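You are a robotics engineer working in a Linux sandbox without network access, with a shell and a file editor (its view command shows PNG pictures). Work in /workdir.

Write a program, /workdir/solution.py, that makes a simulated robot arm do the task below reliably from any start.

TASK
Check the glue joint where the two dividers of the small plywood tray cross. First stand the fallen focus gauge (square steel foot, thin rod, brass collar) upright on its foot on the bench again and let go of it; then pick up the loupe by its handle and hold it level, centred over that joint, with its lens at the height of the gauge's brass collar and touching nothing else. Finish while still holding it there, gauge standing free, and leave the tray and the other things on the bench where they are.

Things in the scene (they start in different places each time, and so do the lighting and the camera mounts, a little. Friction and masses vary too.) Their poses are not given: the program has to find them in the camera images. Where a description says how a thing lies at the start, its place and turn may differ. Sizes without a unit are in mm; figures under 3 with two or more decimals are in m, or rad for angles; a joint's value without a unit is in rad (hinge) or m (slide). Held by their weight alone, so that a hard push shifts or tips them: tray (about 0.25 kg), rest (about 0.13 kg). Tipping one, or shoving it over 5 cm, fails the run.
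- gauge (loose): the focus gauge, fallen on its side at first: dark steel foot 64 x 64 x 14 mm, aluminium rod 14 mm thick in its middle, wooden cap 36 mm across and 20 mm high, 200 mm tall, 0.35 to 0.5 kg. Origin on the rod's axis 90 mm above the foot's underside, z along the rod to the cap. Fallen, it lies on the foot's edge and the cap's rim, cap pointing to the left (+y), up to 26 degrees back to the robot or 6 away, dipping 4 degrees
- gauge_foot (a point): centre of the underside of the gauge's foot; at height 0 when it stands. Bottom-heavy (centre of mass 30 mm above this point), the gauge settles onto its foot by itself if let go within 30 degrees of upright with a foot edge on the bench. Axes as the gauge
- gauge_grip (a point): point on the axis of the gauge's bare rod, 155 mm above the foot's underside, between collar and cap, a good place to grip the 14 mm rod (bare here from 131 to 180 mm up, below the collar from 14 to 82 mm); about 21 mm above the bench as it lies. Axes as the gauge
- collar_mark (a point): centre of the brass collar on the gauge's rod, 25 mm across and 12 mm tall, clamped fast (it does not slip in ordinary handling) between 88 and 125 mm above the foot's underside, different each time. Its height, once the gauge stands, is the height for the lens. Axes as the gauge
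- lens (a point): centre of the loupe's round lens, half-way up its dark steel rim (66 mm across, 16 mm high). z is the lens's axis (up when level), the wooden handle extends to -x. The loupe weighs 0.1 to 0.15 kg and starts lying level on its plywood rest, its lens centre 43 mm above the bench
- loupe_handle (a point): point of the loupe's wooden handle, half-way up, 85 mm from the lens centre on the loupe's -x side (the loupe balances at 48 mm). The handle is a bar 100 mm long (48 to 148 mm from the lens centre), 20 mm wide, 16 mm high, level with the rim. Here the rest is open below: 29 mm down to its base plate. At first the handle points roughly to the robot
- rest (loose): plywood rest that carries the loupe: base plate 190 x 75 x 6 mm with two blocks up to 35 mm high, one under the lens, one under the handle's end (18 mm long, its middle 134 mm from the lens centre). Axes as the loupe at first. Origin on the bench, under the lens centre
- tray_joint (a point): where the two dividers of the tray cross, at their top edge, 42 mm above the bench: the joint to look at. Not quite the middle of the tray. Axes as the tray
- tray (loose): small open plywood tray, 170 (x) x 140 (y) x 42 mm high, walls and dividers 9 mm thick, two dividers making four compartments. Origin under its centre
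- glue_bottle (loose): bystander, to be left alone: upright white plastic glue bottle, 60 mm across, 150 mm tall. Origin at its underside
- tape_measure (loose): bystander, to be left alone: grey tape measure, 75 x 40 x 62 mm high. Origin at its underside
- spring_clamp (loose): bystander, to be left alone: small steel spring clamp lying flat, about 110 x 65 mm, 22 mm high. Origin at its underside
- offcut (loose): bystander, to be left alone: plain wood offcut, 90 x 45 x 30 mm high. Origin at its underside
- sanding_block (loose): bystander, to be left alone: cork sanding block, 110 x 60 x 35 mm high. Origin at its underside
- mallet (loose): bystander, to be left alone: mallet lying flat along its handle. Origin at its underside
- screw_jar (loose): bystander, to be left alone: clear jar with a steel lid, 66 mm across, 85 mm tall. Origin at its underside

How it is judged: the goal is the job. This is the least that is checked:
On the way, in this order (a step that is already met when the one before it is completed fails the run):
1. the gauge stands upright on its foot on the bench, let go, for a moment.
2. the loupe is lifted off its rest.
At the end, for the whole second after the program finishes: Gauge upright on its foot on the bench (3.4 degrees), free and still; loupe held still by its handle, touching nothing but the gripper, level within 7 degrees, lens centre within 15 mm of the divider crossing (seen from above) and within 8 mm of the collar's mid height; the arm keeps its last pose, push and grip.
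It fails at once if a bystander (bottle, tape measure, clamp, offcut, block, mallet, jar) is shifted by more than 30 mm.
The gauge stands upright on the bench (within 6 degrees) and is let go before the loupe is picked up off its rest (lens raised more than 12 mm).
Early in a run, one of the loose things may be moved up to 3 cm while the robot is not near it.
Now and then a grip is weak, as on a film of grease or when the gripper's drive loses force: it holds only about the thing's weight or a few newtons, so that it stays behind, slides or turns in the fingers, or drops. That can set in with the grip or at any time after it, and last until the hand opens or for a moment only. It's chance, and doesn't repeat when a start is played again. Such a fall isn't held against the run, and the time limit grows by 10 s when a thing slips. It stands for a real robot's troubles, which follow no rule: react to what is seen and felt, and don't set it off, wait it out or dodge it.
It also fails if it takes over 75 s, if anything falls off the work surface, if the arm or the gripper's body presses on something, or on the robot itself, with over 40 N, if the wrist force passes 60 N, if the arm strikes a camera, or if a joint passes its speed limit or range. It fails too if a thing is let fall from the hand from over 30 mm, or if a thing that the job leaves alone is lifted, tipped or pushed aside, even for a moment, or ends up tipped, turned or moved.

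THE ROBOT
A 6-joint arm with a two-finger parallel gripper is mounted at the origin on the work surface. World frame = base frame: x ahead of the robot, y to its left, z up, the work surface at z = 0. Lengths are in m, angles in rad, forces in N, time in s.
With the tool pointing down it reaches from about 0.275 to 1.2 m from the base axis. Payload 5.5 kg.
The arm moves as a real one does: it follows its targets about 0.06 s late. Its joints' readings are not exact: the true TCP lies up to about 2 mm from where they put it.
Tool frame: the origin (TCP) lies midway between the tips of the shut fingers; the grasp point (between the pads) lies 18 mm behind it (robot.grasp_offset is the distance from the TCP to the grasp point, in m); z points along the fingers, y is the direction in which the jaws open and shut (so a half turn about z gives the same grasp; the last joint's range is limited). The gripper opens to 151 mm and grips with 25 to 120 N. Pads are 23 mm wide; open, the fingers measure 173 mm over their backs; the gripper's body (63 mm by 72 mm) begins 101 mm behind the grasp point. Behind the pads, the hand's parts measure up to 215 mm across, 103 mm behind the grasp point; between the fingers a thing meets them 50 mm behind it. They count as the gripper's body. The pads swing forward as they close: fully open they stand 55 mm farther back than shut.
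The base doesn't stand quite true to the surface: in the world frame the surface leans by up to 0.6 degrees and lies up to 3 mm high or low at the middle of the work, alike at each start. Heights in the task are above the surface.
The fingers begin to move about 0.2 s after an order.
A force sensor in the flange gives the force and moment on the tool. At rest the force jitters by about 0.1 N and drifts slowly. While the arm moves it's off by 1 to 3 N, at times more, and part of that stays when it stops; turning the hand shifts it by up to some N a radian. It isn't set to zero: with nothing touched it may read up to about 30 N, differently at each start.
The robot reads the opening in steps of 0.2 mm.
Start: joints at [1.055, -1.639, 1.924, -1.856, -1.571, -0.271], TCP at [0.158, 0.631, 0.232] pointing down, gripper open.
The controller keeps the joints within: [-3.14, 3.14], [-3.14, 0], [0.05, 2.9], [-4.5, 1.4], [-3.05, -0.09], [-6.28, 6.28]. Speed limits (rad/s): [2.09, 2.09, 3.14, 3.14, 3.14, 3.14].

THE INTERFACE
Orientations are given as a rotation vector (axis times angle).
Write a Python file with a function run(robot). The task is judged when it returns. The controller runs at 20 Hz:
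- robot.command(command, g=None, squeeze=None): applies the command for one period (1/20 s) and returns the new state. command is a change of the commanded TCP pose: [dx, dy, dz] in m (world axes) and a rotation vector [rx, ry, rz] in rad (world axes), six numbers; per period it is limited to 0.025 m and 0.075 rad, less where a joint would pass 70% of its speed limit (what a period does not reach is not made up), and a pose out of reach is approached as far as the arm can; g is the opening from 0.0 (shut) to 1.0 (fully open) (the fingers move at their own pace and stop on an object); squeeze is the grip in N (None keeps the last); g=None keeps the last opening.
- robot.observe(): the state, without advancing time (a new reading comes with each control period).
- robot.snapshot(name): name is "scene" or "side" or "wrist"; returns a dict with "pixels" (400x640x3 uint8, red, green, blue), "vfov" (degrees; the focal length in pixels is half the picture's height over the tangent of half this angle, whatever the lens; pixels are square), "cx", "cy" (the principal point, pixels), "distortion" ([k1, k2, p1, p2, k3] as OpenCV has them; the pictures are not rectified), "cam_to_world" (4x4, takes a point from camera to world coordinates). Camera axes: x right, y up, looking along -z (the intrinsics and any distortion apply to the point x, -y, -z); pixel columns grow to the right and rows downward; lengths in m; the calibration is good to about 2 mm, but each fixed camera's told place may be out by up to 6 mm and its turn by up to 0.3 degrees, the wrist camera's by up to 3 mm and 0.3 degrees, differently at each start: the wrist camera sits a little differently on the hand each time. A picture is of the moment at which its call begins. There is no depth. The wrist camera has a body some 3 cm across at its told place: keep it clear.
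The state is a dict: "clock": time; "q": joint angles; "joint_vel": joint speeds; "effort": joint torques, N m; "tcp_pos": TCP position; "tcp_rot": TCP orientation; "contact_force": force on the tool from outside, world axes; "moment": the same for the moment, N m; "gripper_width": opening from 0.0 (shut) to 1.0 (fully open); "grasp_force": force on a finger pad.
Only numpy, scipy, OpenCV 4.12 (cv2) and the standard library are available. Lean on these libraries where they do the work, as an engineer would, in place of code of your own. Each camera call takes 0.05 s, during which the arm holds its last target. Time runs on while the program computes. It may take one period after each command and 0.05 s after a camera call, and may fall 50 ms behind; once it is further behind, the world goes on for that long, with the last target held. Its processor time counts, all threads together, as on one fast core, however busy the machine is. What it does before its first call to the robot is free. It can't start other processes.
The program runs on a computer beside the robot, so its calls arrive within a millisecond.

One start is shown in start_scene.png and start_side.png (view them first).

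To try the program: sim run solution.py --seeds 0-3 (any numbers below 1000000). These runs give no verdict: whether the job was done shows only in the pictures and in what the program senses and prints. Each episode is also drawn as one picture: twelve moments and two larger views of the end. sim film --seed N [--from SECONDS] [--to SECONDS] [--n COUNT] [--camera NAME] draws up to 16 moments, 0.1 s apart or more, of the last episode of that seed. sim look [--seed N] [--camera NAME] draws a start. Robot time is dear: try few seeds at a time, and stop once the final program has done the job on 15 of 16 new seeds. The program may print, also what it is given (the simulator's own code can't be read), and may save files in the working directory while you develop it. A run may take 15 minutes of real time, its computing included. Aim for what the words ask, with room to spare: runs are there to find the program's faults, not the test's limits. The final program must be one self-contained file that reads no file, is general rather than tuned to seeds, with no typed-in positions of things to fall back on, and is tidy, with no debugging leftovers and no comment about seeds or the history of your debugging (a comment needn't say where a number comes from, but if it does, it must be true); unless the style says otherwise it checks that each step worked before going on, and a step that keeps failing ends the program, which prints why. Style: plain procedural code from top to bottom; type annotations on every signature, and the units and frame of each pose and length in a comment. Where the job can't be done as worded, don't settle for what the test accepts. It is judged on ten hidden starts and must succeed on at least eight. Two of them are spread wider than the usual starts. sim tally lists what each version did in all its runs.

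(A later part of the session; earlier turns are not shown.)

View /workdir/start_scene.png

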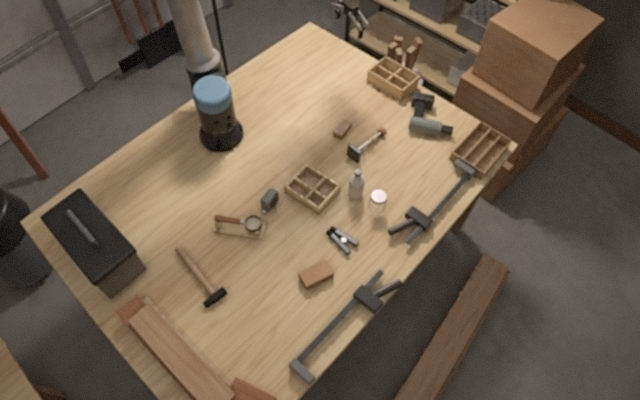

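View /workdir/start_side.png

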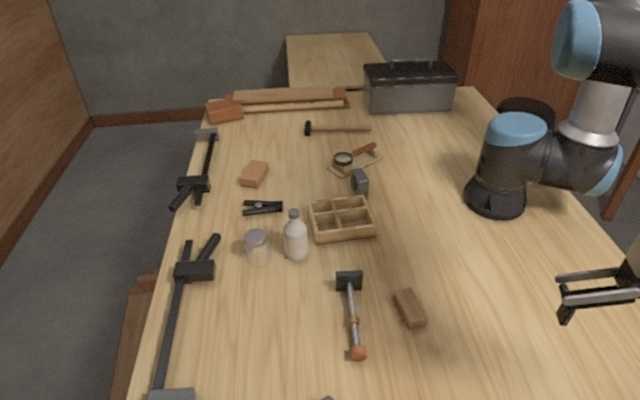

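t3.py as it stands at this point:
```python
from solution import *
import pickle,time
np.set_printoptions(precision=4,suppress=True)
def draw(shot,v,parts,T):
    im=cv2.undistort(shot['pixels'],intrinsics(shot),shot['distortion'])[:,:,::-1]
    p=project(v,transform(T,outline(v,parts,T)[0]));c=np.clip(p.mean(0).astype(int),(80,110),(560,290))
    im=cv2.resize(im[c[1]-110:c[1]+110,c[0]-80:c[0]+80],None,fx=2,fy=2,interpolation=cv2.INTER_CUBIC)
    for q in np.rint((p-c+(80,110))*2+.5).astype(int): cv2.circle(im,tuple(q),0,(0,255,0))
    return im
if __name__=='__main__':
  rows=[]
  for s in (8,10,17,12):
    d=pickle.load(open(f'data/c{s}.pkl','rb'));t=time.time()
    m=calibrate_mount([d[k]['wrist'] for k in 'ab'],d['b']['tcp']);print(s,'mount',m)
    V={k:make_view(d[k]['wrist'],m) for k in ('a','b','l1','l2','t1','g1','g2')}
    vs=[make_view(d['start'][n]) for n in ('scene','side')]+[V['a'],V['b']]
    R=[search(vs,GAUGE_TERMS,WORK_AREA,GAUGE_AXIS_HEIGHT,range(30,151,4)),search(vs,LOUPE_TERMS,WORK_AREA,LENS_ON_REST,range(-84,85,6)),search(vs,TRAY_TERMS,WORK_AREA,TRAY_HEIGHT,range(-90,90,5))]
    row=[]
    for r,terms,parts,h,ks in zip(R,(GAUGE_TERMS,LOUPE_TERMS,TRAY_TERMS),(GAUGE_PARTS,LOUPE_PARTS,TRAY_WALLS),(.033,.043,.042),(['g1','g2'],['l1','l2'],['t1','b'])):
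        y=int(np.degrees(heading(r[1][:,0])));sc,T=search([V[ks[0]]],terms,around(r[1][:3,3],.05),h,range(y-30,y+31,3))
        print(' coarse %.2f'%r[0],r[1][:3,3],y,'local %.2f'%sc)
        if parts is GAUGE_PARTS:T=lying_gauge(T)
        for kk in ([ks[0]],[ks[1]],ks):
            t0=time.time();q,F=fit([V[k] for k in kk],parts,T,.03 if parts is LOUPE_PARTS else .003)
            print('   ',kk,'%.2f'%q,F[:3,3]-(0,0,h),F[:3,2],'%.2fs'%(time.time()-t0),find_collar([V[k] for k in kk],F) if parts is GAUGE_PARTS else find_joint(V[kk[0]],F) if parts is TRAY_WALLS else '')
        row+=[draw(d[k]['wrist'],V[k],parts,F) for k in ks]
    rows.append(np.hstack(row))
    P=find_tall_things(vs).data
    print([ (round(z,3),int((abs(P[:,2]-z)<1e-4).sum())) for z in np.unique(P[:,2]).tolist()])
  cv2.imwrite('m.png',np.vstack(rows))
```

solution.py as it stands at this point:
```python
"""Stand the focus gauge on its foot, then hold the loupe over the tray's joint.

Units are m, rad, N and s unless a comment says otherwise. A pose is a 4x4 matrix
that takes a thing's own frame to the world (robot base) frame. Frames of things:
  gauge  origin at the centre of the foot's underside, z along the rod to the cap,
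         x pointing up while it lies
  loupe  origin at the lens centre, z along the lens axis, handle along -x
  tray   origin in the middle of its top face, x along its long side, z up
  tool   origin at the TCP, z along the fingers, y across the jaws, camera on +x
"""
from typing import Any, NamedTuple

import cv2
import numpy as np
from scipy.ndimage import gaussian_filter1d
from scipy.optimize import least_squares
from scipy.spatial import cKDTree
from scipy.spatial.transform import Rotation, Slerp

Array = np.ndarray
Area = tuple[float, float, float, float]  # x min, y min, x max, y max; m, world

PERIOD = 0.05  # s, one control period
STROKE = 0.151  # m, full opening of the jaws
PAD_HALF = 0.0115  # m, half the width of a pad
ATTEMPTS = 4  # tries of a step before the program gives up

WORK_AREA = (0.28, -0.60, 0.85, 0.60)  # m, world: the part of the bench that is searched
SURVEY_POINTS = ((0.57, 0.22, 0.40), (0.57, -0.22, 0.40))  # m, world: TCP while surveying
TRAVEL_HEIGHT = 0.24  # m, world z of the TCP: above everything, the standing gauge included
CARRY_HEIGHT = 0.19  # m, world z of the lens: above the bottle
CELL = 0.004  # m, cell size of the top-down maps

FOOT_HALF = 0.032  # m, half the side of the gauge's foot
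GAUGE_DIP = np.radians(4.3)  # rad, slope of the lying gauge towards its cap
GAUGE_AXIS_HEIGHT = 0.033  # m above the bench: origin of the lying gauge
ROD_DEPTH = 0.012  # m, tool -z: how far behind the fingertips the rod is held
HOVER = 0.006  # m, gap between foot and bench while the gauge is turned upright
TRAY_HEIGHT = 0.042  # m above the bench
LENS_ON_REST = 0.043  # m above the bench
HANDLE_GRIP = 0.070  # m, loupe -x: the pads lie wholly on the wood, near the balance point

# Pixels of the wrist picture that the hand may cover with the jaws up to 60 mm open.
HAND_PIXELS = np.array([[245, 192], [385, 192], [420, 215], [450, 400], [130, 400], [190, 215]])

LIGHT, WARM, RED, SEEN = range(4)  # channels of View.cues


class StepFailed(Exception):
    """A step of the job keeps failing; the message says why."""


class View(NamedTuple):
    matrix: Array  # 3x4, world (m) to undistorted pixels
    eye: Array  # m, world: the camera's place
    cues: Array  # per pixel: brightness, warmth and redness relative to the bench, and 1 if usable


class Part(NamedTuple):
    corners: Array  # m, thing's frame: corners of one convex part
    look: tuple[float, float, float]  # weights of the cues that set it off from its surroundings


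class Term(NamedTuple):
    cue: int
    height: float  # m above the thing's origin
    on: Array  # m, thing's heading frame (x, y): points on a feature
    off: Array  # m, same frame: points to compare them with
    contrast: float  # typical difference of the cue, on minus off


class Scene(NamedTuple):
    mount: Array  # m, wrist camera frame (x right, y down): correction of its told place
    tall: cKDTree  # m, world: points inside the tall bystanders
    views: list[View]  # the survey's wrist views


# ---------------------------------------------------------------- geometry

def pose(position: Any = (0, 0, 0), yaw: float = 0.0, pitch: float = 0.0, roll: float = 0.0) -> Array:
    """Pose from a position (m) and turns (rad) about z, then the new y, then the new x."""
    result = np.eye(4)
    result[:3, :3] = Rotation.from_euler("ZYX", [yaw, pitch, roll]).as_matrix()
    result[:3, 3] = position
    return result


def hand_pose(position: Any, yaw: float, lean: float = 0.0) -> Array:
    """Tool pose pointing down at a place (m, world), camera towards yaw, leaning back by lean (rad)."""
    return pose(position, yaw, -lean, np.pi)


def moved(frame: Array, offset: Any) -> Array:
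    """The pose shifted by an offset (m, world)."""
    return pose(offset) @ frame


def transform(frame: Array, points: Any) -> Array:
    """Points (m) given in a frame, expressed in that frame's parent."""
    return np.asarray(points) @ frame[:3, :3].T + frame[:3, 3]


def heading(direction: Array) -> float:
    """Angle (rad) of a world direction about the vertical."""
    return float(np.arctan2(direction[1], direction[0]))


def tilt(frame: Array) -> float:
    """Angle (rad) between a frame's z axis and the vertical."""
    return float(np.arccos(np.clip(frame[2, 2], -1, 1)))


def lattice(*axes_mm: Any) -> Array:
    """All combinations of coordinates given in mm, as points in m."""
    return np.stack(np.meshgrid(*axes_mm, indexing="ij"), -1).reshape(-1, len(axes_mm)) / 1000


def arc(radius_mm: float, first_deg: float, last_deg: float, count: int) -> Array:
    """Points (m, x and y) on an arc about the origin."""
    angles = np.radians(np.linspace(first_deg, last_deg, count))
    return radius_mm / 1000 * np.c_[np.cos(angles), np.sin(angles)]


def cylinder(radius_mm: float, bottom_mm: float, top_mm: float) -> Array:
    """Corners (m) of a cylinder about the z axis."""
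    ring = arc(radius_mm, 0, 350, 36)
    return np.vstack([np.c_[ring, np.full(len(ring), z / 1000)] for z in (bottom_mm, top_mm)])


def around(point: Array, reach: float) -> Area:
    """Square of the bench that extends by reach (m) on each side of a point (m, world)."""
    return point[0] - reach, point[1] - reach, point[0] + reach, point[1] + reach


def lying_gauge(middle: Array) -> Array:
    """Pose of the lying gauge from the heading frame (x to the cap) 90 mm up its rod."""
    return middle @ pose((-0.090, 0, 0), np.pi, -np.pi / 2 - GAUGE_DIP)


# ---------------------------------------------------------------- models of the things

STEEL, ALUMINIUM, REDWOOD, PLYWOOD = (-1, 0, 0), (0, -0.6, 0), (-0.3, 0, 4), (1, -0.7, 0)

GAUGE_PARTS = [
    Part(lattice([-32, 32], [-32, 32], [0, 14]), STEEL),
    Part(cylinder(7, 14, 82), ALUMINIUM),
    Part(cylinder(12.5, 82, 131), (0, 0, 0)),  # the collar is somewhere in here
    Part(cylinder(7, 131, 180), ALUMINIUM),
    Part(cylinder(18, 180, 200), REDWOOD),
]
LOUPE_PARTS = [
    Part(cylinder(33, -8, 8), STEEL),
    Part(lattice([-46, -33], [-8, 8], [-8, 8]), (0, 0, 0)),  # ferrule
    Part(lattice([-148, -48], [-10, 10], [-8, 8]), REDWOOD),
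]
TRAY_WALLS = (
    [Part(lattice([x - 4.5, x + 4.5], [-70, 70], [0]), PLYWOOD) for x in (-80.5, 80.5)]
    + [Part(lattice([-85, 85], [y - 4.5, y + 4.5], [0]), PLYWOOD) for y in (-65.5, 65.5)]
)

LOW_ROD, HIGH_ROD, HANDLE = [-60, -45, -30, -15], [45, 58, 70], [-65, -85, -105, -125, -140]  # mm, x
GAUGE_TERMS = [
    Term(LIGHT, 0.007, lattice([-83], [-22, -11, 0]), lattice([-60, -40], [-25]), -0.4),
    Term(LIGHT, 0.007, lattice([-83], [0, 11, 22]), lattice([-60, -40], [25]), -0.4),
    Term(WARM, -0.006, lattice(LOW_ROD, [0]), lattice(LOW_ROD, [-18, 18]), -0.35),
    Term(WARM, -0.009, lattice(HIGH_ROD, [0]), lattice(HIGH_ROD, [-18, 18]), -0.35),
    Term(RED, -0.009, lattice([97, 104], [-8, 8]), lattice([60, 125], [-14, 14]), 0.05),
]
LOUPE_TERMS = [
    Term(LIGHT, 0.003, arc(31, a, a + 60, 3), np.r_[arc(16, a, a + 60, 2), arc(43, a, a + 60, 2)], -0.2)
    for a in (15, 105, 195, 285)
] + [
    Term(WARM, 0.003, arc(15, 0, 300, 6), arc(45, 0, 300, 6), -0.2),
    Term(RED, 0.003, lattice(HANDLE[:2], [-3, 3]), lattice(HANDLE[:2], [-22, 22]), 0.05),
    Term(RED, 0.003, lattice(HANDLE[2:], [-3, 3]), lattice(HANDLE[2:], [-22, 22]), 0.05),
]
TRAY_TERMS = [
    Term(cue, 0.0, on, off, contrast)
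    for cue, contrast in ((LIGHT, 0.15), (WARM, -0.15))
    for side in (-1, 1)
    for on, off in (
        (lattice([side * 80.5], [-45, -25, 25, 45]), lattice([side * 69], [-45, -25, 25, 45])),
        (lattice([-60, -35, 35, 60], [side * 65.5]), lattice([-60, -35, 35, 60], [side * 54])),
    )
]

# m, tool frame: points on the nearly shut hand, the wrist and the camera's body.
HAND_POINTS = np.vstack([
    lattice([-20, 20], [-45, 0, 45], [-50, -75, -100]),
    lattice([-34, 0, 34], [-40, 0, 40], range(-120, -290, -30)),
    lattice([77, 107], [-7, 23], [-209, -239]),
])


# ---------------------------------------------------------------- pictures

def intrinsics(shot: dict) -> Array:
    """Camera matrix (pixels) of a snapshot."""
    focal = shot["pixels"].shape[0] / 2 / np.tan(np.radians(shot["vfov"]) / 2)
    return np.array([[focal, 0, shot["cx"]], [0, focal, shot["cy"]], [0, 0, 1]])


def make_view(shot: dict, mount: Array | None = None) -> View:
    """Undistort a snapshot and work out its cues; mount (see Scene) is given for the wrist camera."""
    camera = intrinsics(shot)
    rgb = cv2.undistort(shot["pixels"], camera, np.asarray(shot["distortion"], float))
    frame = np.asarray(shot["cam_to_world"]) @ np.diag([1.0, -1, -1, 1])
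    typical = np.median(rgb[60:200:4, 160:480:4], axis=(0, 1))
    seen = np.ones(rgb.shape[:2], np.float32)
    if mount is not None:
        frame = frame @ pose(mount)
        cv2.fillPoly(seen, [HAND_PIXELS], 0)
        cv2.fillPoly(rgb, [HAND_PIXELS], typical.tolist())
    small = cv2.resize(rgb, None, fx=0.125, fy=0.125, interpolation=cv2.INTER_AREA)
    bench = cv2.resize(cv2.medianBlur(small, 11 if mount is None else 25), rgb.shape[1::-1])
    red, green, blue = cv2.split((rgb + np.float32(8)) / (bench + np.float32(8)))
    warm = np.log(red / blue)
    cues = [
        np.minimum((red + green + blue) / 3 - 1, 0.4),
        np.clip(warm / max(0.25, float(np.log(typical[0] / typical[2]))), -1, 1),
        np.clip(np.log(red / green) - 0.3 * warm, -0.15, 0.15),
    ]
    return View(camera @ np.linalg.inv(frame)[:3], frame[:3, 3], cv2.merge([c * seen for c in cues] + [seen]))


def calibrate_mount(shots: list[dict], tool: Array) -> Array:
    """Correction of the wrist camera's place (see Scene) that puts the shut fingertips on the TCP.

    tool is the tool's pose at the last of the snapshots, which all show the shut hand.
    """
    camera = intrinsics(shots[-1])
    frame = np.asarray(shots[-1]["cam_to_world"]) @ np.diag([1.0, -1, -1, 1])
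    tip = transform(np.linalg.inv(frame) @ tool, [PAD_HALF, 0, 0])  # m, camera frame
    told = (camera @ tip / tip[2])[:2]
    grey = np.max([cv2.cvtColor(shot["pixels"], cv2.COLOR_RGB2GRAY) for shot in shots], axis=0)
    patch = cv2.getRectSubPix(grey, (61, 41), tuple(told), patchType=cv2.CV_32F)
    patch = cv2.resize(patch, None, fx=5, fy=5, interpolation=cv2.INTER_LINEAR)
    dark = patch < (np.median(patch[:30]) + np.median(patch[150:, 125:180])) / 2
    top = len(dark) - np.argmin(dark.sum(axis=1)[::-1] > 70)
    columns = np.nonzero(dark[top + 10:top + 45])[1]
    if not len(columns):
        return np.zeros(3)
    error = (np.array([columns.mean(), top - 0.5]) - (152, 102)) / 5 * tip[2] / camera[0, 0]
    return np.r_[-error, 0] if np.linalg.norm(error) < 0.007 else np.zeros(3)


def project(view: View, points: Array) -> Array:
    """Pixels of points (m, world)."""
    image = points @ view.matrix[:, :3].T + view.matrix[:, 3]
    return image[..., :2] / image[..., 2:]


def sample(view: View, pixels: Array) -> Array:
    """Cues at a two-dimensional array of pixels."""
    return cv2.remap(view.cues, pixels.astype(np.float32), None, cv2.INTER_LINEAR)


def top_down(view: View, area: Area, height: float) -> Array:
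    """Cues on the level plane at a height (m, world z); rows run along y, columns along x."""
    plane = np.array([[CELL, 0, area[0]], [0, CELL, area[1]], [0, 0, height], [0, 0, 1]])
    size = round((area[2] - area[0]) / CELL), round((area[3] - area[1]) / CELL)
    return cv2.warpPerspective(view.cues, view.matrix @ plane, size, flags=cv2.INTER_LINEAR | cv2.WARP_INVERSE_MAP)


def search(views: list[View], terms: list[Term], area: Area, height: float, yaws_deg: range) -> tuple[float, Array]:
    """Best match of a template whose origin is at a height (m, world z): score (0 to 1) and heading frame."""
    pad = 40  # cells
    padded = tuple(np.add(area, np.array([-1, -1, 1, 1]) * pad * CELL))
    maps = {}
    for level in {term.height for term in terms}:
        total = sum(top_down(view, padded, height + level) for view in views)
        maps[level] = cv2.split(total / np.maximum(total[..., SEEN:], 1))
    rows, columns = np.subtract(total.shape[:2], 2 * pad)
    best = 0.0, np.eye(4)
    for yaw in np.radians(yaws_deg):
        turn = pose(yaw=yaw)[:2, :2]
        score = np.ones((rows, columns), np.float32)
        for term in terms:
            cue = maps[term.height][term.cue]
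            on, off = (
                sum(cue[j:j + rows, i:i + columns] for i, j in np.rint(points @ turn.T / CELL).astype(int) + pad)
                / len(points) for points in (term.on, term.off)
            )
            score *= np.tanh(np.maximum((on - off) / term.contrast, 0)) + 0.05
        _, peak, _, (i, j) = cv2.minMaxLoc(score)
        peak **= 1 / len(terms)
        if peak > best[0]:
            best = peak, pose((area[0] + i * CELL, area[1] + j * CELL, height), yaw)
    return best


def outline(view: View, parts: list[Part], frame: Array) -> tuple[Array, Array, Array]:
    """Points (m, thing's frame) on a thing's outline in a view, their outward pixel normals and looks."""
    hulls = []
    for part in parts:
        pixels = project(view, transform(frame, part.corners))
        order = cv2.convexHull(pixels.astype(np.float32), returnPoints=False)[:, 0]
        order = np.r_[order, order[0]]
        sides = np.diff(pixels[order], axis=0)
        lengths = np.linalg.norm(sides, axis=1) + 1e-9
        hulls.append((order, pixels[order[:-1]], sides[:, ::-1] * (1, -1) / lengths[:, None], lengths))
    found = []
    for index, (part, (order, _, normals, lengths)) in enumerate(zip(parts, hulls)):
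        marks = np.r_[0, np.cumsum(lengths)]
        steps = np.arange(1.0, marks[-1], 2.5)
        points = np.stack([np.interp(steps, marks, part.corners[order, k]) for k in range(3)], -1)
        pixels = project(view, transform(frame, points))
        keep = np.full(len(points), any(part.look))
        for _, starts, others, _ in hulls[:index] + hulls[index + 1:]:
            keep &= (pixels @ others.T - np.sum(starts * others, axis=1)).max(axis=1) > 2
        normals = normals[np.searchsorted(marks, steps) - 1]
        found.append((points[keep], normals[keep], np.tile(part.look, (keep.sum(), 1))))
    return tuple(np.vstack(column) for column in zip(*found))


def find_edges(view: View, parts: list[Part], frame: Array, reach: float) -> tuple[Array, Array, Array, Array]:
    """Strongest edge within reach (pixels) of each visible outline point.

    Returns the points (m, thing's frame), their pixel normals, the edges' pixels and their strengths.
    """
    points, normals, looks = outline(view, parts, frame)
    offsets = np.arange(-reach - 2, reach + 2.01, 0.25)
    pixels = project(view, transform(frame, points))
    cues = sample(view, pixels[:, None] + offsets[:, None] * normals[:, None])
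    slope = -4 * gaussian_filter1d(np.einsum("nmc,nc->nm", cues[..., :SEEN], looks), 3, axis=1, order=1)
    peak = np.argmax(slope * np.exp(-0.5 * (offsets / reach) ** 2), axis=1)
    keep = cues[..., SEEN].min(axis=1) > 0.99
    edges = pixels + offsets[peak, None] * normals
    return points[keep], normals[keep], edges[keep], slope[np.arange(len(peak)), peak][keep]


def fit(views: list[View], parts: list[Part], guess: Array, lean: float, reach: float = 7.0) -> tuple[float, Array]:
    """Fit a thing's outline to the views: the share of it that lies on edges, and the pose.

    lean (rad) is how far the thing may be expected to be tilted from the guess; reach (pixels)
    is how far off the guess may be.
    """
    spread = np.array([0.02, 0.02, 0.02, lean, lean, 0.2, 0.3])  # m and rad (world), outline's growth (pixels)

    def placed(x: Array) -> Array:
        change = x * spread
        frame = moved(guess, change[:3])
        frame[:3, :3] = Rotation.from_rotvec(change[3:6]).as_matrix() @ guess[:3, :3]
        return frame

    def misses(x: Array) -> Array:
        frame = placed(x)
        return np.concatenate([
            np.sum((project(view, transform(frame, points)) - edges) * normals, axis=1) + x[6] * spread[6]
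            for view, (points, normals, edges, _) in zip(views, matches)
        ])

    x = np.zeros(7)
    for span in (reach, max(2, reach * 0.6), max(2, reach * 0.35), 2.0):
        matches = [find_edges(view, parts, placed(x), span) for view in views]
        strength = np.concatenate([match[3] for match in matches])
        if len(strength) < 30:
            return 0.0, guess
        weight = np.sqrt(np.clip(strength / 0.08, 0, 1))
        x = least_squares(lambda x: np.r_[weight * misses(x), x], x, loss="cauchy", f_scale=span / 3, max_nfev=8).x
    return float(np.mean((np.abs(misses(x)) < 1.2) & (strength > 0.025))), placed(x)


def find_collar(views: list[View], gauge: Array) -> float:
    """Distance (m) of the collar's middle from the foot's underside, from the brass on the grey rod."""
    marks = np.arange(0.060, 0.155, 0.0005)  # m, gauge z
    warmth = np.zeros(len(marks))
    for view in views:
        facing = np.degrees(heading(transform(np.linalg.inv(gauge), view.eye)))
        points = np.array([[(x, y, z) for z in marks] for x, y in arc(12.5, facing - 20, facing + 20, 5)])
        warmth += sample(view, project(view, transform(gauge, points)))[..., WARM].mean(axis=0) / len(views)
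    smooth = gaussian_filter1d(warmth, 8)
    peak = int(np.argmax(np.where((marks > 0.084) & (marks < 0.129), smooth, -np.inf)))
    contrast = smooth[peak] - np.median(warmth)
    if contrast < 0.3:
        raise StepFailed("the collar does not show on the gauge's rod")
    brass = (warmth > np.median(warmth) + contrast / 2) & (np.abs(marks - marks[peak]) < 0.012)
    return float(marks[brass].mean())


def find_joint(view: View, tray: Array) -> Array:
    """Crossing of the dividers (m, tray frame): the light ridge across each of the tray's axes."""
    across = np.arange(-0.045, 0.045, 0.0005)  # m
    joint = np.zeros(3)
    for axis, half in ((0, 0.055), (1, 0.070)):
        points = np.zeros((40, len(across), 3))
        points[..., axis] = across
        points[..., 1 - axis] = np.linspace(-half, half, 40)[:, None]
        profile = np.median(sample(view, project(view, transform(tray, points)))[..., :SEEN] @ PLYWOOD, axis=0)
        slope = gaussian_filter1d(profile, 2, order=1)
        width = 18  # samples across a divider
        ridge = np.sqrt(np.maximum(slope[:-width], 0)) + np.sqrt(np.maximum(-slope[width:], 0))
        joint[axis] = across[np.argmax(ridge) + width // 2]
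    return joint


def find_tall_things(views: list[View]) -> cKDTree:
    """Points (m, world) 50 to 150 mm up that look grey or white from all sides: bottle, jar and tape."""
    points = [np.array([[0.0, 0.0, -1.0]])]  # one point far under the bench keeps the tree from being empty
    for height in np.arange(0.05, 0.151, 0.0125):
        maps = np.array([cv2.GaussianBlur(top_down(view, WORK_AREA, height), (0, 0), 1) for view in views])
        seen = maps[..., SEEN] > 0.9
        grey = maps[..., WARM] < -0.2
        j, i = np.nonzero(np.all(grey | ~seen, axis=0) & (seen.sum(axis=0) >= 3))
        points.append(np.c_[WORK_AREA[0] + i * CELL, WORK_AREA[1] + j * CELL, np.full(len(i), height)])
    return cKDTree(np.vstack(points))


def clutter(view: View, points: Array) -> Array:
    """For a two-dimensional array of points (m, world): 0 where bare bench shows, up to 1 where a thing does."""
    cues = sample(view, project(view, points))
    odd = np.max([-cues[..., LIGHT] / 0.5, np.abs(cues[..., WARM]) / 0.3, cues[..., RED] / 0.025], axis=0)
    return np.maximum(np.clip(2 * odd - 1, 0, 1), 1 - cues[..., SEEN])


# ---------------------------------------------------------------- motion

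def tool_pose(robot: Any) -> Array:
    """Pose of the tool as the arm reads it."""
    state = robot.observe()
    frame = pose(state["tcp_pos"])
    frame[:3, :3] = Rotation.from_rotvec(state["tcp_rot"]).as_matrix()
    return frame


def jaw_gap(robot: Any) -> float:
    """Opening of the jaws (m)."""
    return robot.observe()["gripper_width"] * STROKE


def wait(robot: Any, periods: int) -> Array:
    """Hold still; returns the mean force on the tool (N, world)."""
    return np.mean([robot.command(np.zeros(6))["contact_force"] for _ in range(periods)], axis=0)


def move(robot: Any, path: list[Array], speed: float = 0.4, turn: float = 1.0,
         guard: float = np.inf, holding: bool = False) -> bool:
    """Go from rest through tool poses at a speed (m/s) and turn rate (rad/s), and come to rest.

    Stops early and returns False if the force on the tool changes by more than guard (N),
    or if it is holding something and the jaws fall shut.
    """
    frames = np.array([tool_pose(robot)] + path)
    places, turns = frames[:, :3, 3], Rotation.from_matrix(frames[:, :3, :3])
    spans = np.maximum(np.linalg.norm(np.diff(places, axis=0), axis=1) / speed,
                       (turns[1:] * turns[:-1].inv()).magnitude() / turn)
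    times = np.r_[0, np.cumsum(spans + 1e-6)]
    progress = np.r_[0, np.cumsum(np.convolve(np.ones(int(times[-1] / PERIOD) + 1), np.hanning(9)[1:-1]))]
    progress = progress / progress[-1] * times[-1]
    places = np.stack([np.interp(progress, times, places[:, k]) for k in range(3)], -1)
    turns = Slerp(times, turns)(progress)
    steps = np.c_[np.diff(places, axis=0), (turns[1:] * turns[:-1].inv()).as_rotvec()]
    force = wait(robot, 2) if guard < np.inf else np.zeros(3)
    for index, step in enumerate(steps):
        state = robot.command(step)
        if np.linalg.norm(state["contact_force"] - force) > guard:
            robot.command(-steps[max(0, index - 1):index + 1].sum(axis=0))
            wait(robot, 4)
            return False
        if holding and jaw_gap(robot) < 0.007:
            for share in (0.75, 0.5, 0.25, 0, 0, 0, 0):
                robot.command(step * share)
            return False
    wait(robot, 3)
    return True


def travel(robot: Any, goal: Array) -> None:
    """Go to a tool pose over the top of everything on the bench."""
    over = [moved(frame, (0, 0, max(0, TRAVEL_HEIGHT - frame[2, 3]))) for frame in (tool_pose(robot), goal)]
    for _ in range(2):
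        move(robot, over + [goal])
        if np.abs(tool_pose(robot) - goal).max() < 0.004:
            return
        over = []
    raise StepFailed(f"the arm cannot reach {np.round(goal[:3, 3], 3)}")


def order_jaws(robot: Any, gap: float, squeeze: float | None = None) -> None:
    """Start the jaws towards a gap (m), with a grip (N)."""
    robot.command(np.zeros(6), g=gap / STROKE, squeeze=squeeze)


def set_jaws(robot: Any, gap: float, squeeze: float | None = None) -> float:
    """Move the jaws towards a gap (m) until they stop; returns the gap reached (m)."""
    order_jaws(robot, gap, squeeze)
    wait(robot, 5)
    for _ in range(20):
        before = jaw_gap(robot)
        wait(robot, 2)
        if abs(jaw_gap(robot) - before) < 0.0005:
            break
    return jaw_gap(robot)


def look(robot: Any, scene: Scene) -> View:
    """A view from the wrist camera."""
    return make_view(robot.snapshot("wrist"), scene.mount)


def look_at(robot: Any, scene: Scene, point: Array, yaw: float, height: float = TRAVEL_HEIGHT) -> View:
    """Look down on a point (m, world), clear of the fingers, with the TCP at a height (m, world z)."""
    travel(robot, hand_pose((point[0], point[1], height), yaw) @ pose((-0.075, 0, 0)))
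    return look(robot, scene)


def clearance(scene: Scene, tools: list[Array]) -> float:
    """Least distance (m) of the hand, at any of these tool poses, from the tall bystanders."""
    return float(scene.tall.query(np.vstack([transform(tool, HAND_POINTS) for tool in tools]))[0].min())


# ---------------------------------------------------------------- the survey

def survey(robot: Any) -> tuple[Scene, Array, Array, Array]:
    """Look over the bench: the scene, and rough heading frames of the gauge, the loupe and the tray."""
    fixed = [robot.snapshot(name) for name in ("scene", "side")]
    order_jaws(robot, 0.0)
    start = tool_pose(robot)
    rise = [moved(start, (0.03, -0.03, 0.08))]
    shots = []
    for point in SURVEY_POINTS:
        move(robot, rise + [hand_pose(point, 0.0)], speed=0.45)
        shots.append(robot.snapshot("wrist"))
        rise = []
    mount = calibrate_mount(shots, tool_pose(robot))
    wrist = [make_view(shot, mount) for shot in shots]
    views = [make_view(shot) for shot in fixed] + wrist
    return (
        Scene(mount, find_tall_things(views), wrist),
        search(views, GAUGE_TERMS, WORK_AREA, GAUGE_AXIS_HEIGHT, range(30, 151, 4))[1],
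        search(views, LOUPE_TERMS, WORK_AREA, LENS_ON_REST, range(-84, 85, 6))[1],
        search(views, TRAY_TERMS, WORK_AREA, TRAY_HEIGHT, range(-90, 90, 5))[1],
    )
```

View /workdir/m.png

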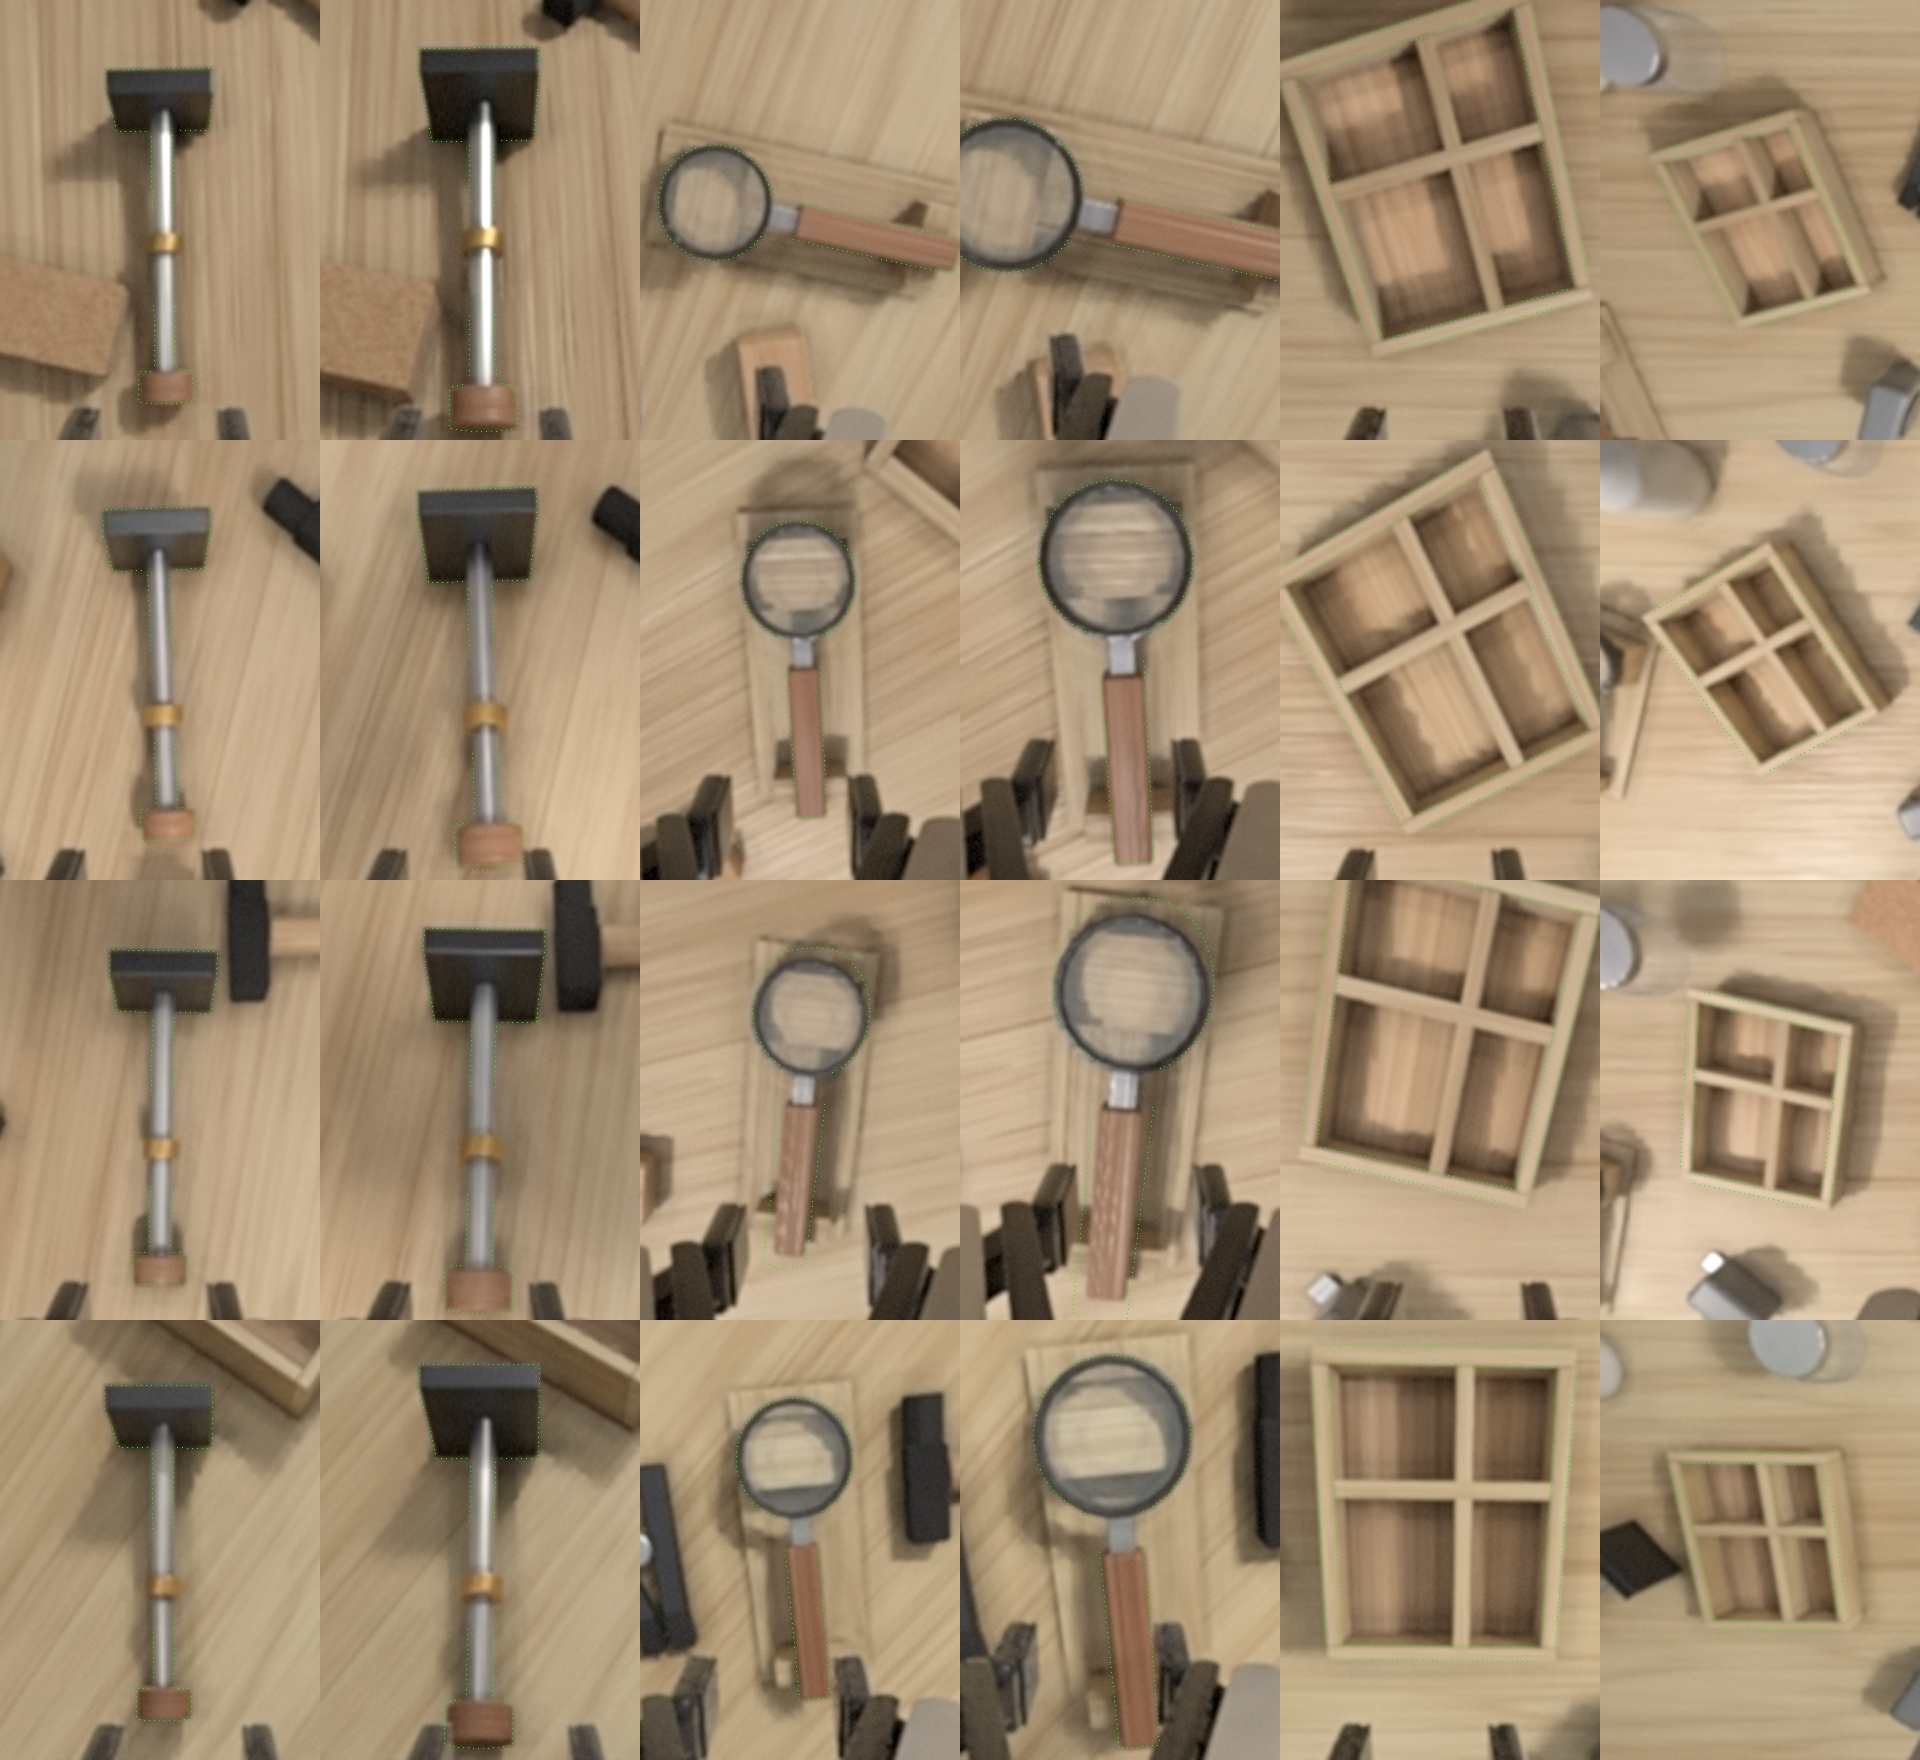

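```bash
cd /workdir; python3 - <<'E'
s=open('solution.py').read()
a=s.index('def fit(');b=s.index('def find_collar')
s=s[:a]+'''def fit(views: list[View], parts: list[Part], guess: Array, lean: float, reach: float = 6.0) -> tuple[float, Array]:
    """Fit a thing's outline to the views: the share of it that lies on edges, and the pose.

    lean (rad) is how far the thing may be expected to be tilted from the guess; reach (pixels)
    is how far off the guess may be.
    """
    # Expected size of each unknown: shift (m, world), turn (rad, world), and how far the outline
    # seems to lie outside its edges (pixels).
    spread = np.array([0.01, 0.01, 0.01, lean, lean, 0.1, 0.3])

    def placed(x: Array) -> Array:
        change = x * spread
        frame = moved(guess, change[:3])
        frame[:3, :3] = Rotation.from_rotvec(change[3:6]).as_matrix() @ guess[:3, :3]
        return frame

    def misses(x: Array) -> Array:
        frame = placed(x)
        return np.concatenate([
            np.sum((project(view, transform(frame, points)) - edges) * normals, axis=1) - x[6] * spread[6]
            for view, (points, normals, edges, _) in zip(views, matches)
        ])

    x = np.zeros(7)
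    for span in np.maximum(reach * np.array([1, 0.7, 0.5, 0.3, 0]), 2):
        matches = [find_edges(view, parts, placed(x), span) for view in views]
        strength = np.concatenate([match[3] for match in matches])
        if len(strength) < 30:
            return 0.0, guess
        for _ in range(2):
            weight = np.sqrt(np.clip(strength / 0.08, 0, 1) / (1 + (3 * misses(x) / span) ** 2)) / span
            x = least_squares(lambda x: np.r_[weight * misses(x), x], x, method="lm", max_nfev=2).x
    return float(np.mean((np.abs(misses(x)) < 1.2) & (strength > 0.025))), placed(x)


'''+s[b:]
open('solution.py','w').write(s)
E
python3 t3.py | grep -v -e coarse -e "^\[("
cat > t4.py <<'E'
from t3 import *
for s in (8,10,17,12):
    d=pickle.load(open(f'data/c{s}.pkl','rb'))
    m=calibrate_mount([d[k]['wrist'] for k in 'ab'],d['b']['tcp'])
    V={k:make_view(d[k]['wrist'],m) for k in ('a','b','l1','l2','t1','g1','g2')}
    vs=[make_view(d['start'][n]) for n in ('scene','side')]+[V['a'],V['b']]
    T=search(vs,LOUPE_TERMS,WORK_AREA,LENS_ON_REST,range(-84,85,6))[1];T=search([V['l1']],LOUPE_TERMS,around(T[:3,3],.05),LENS_ON_REST,range(-84,85,3))[1]
    T=fit([V['l1']],LOUPE_PARTS,T,.01)[1];T[2,3]=.04
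    for ks in (['l1','t1'],['l2','t1'],['l1','l2','t1','a','b']):
        q,F=fit([V[k] for k in ks],LOUPE_PARTS,T,.01);print(s,ks,round(q,2),F[:3,3]-(0,0,.043))
    for k in ('l1','l2'):
      for P in LOUPE_PARTS[0],LOUPE_PARTS[2]:
        ps=[p if p is P else Part(p.corners,(0,0,0)) for p in LOUPE_PARTS]
        p,n,e,st=find_edges(V[k],ps,F,3);r=np.sum((project(V[k],transform(F,p))-e)*n,1);print('   miss',k,np.percentile(r,[25,50,75]),np.median(r[p[:,0]<-.146]) if P is LOUPE_PARTS[2] and (p[:,0]<-.146).any() else '')
E
python3 t4.py
```

```text
8 mount [ 0.0016 -0.0019  0.    ]
    ['g1'] 0.94 [ 0.6258 -0.3608 -0.0018] [ 0.0197  0.997  -0.075 ] 0.04s 0.09875000000000005
    ['g2'] 0.98 [ 0.6255 -0.3629 -0.0038] [ 0.0239  0.9969 -0.075 ] 0.04s 0.10025000000000002
    ['g1', 'g2'] 0.97 [ 0.6256 -0.3609 -0.0017] [ 0.0219  0.9969 -0.075 ] 0.06s 0.09925000000000003
    ['l1'] 0.96 [ 0.4484  0.3428 -0.0074] [-0.0004  0.0044  1.    ] 0.03s 
    ['l2'] 0.96 [ 0.4488  0.3428 -0.007 ] [ 0.0057 -0.0084  0.9999] 0.04s 
    ['l1', 'l2'] 0.96 [ 0.4487  0.3428 -0.0077] [ 0.0058 -0.004   1.    ] 0.05s 
    ['t1'] 0.97 [ 0.5845  0.1099 -0.0029] [-0.0002  0.      1.    ] 0.06s [ 0.0145 -0.012   0.    ]
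    ['b'] 0.92 [ 0.5852  0.1102 -0.0075] [-0.0001  0.0003  1.    ] 0.04s [ 0.0145 -0.0125  0.    ]
    ['t1', 'b'] 0.90 [ 0.5846  0.1098 -0.005 ] [ 0.0001 -0.0003  1.    ] 0.07s [ 0.0145 -0.012   0.    ]
10 mount [ 0.0028 -0.0023  0.    ]
    ['g1'] 0.99 [ 0.5417 -0.3392 -0.0017] [-0.2771  0.9579 -0.0749] 0.04s 0.11875000000000006
    ['g2'] 1.00 [ 0.5415 -0.3407 -0.0042] [-0.2767  0.958  -0.0751] 0.04s 0.12025000000000004
    ['g1', 'g2'] 1.00 [ 0.5415 -0.3402 -0.0037] [-0.2755  0.9584 -0.075 ] 0.06s 0.11975000000000005
    ['l1'] 0.97 [ 0.592   0.2483 -0.0078] [-0.0011 -0.0006  1.    ] 0.03s 
    ['l2'] 0.95 [ 0.5918  0.2484 -0.0091] [-0.0043 -0.0036  1.    ] 0.03s 
    ['l1', 'l2'] 0.96 [ 0.5916  0.2485 -0.0099] [-0.0032 -0.004   1.    ] 0.05s 
    ['t1'] 0.89 [ 0.5869  0.0837 -0.0052] [-0.0001  0.0002  1.    ] 0.04s [ 0.014  -0.0125  0.    ]
    ['b'] 0.92 [ 0.5868  0.0851 -0.0084] [-0.0002  0.0003  1.    ] 0.04s [ 0.0135 -0.0125  0.    ]
    ['t1', 'b'] 0.91 [ 0.5869  0.0838 -0.0057] [-0.0003  0.0007  1.    ] 0.06s [ 0.014  -0.0125  0.    ]
17 mount [0.001  0.0002 0.    ]
    ['g1'] 1.00 [ 0.5196 -0.341  -0.0017] [-0.1554  0.985  -0.075 ] 0.04s 0.11350000000000006
    ['g2'] 1.00 [ 0.52   -0.3427 -0.0036] [-0.1584  0.9845 -0.0751] 0.04s 0.11550000000000006
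    ['g1', 'g2'] 1.00 [ 0.5196 -0.341  -0.0017] [-0.1567  0.9848 -0.0751] 0.06s 0.11400000000000005
    ['l1'] 0.76 [0.548  0.197  0.0013] [ 0.002  -0.0007  1.    ] 0.03s 
    ['l2'] 0.45 [0.5513 0.1929 0.0039] [ 0.0006 -0.0006  1.    ] 0.03s 
    ['l1', 'l2'] 0.53 [0.55   0.195  0.0086] [ 0.0039 -0.003   1.    ] 0.05s 
    ['t1'] 0.84 [ 0.6194  0.0038 -0.0008] [-0.      0.0002  1.    ] 0.04s [ 0.014  -0.0125  0.    ]
    ['b'] 0.97 [ 0.6203  0.0032 -0.0039] [0.     0.0001 1.    ] 0.04s [ 0.0135 -0.012   0.    ]
    ['t1', 'b'] 0.89 [ 0.6196  0.0037 -0.0029] [0.0002 0.0001 1.    ] 0.06s [ 0.014  -0.0125  0.    ]
12 mount [ 0.0022 -0.0019  0.    ]
    ['g1'] 0.98 [0.5279 0.2327 0.0007] [-0.555   0.8285 -0.075 ] 0.04s 0.11500000000000005
    ['g2'] 0.88 [ 0.5298  0.2305 -0.0036] [-0.5591  0.8257 -0.0751] 0.04s 0.11775000000000005
    ['g1', 'g2'] 0.93 [ 0.5282  0.2323 -0.0007] [-0.5568  0.8272 -0.0751] 0.06s 0.11600000000000005
    ['l1'] 0.99 [ 0.5892 -0.2833 -0.0049] [ 0.0002 -0.0006  1.    ] 0.03s 
    ['l2'] 0.99 [ 0.589  -0.2834 -0.0045] [-0.0004  0.0003  1.    ] 0.03s 
    ['l1', 'l2'] 0.99 [ 0.589  -0.2834 -0.005 ] [ 0.0004 -0.0002  1.    ] 0.05s 
    ['t1'] 0.92 [ 0.5441  0.1043 -0.0016] [-0.0002 -0.0001  1.    ] 0.04s [ 0.014 -0.012  0.   ]
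    ['b'] 0.99 [ 0.5453  0.1044 -0.0018] [-0.0002 -0.0002  1.    ] 0.03s [ 0.014  -0.0115  0.    ]
    ['t1', 'b'] 0.94 [ 0.5444  0.1043 -0.0018] [-0.0001 -0.0003  1.    ] 0.06s [ 0.0135 -0.012   0.    ]
8 ['l1', 't1'] 0.96 [ 0.4489  0.3434 -0.0082]
8 ['l2', 't1'] 0.95 [ 0.449   0.343  -0.0075]
8 ['l1', 'l2', 't1', 'a', 'b'] 0.94 [ 0.4488  0.3432 -0.0089]
   miss l1 [-0.25  0.25  0.25] 
   miss l1 [-0.75 -0.25  0.  ] -0.4999999999415356
   miss l2 [-0.25  0.    0.25] 
   miss l2 [-0.25    0.25    0.6875] -0.9999999999111182
10 ['l1', 't1'] 0.95 [ 0.5921  0.2484 -0.0062]
10 ['l2', 't1'] 0.96 [ 0.5918  0.2483 -0.0062]
10 ['l1', 'l2', 't1', 'a', 'b'] 0.94 [ 0.5919  0.2483 -0.0063]
   miss l1 [0.25 0.25 0.5 ] 
   miss l1 [0.   0.25 0.25] 
   miss l2 [0.25 0.5  1.  ] 
   miss l2 [0.     0.375  0.5625] 
17 ['l1', 't1'] 0.68 [ 0.5464  0.1984 -0.0052]
17 ['l2', 't1'] 0.74 [ 0.5458  0.1991 -0.0062]
17 ['l1', 'l2', 't1', 'a', 'b'] 0.79 [ 0.5459  0.1988 -0.0055]
   miss l1 [-0.25  0.    0.25] 
   miss l1 [-2.    -0.125  0.5  ] 
   miss l2 [-0.125  0.5    0.75 ] 
   miss l2 [-0.75   0.125  0.875] 
12 ['l1', 't1'] 0.99 [ 0.5894 -0.2837 -0.0009]
12 ['l2', 't1'] 1.0 [ 0.5891 -0.2838 -0.0012]
12 ['l1', 'l2', 't1', 'a', 'b'] 0.94 [ 0.5892 -0.2837 -0.0023]
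   miss l1 [0.25 0.25 0.5 ] 
   miss l1 [-0.25 -0.25  0.  ] 
   miss l2 [0.25 0.25 0.5 ] 
   miss l2 [-0.5    0.25   0.625]
```

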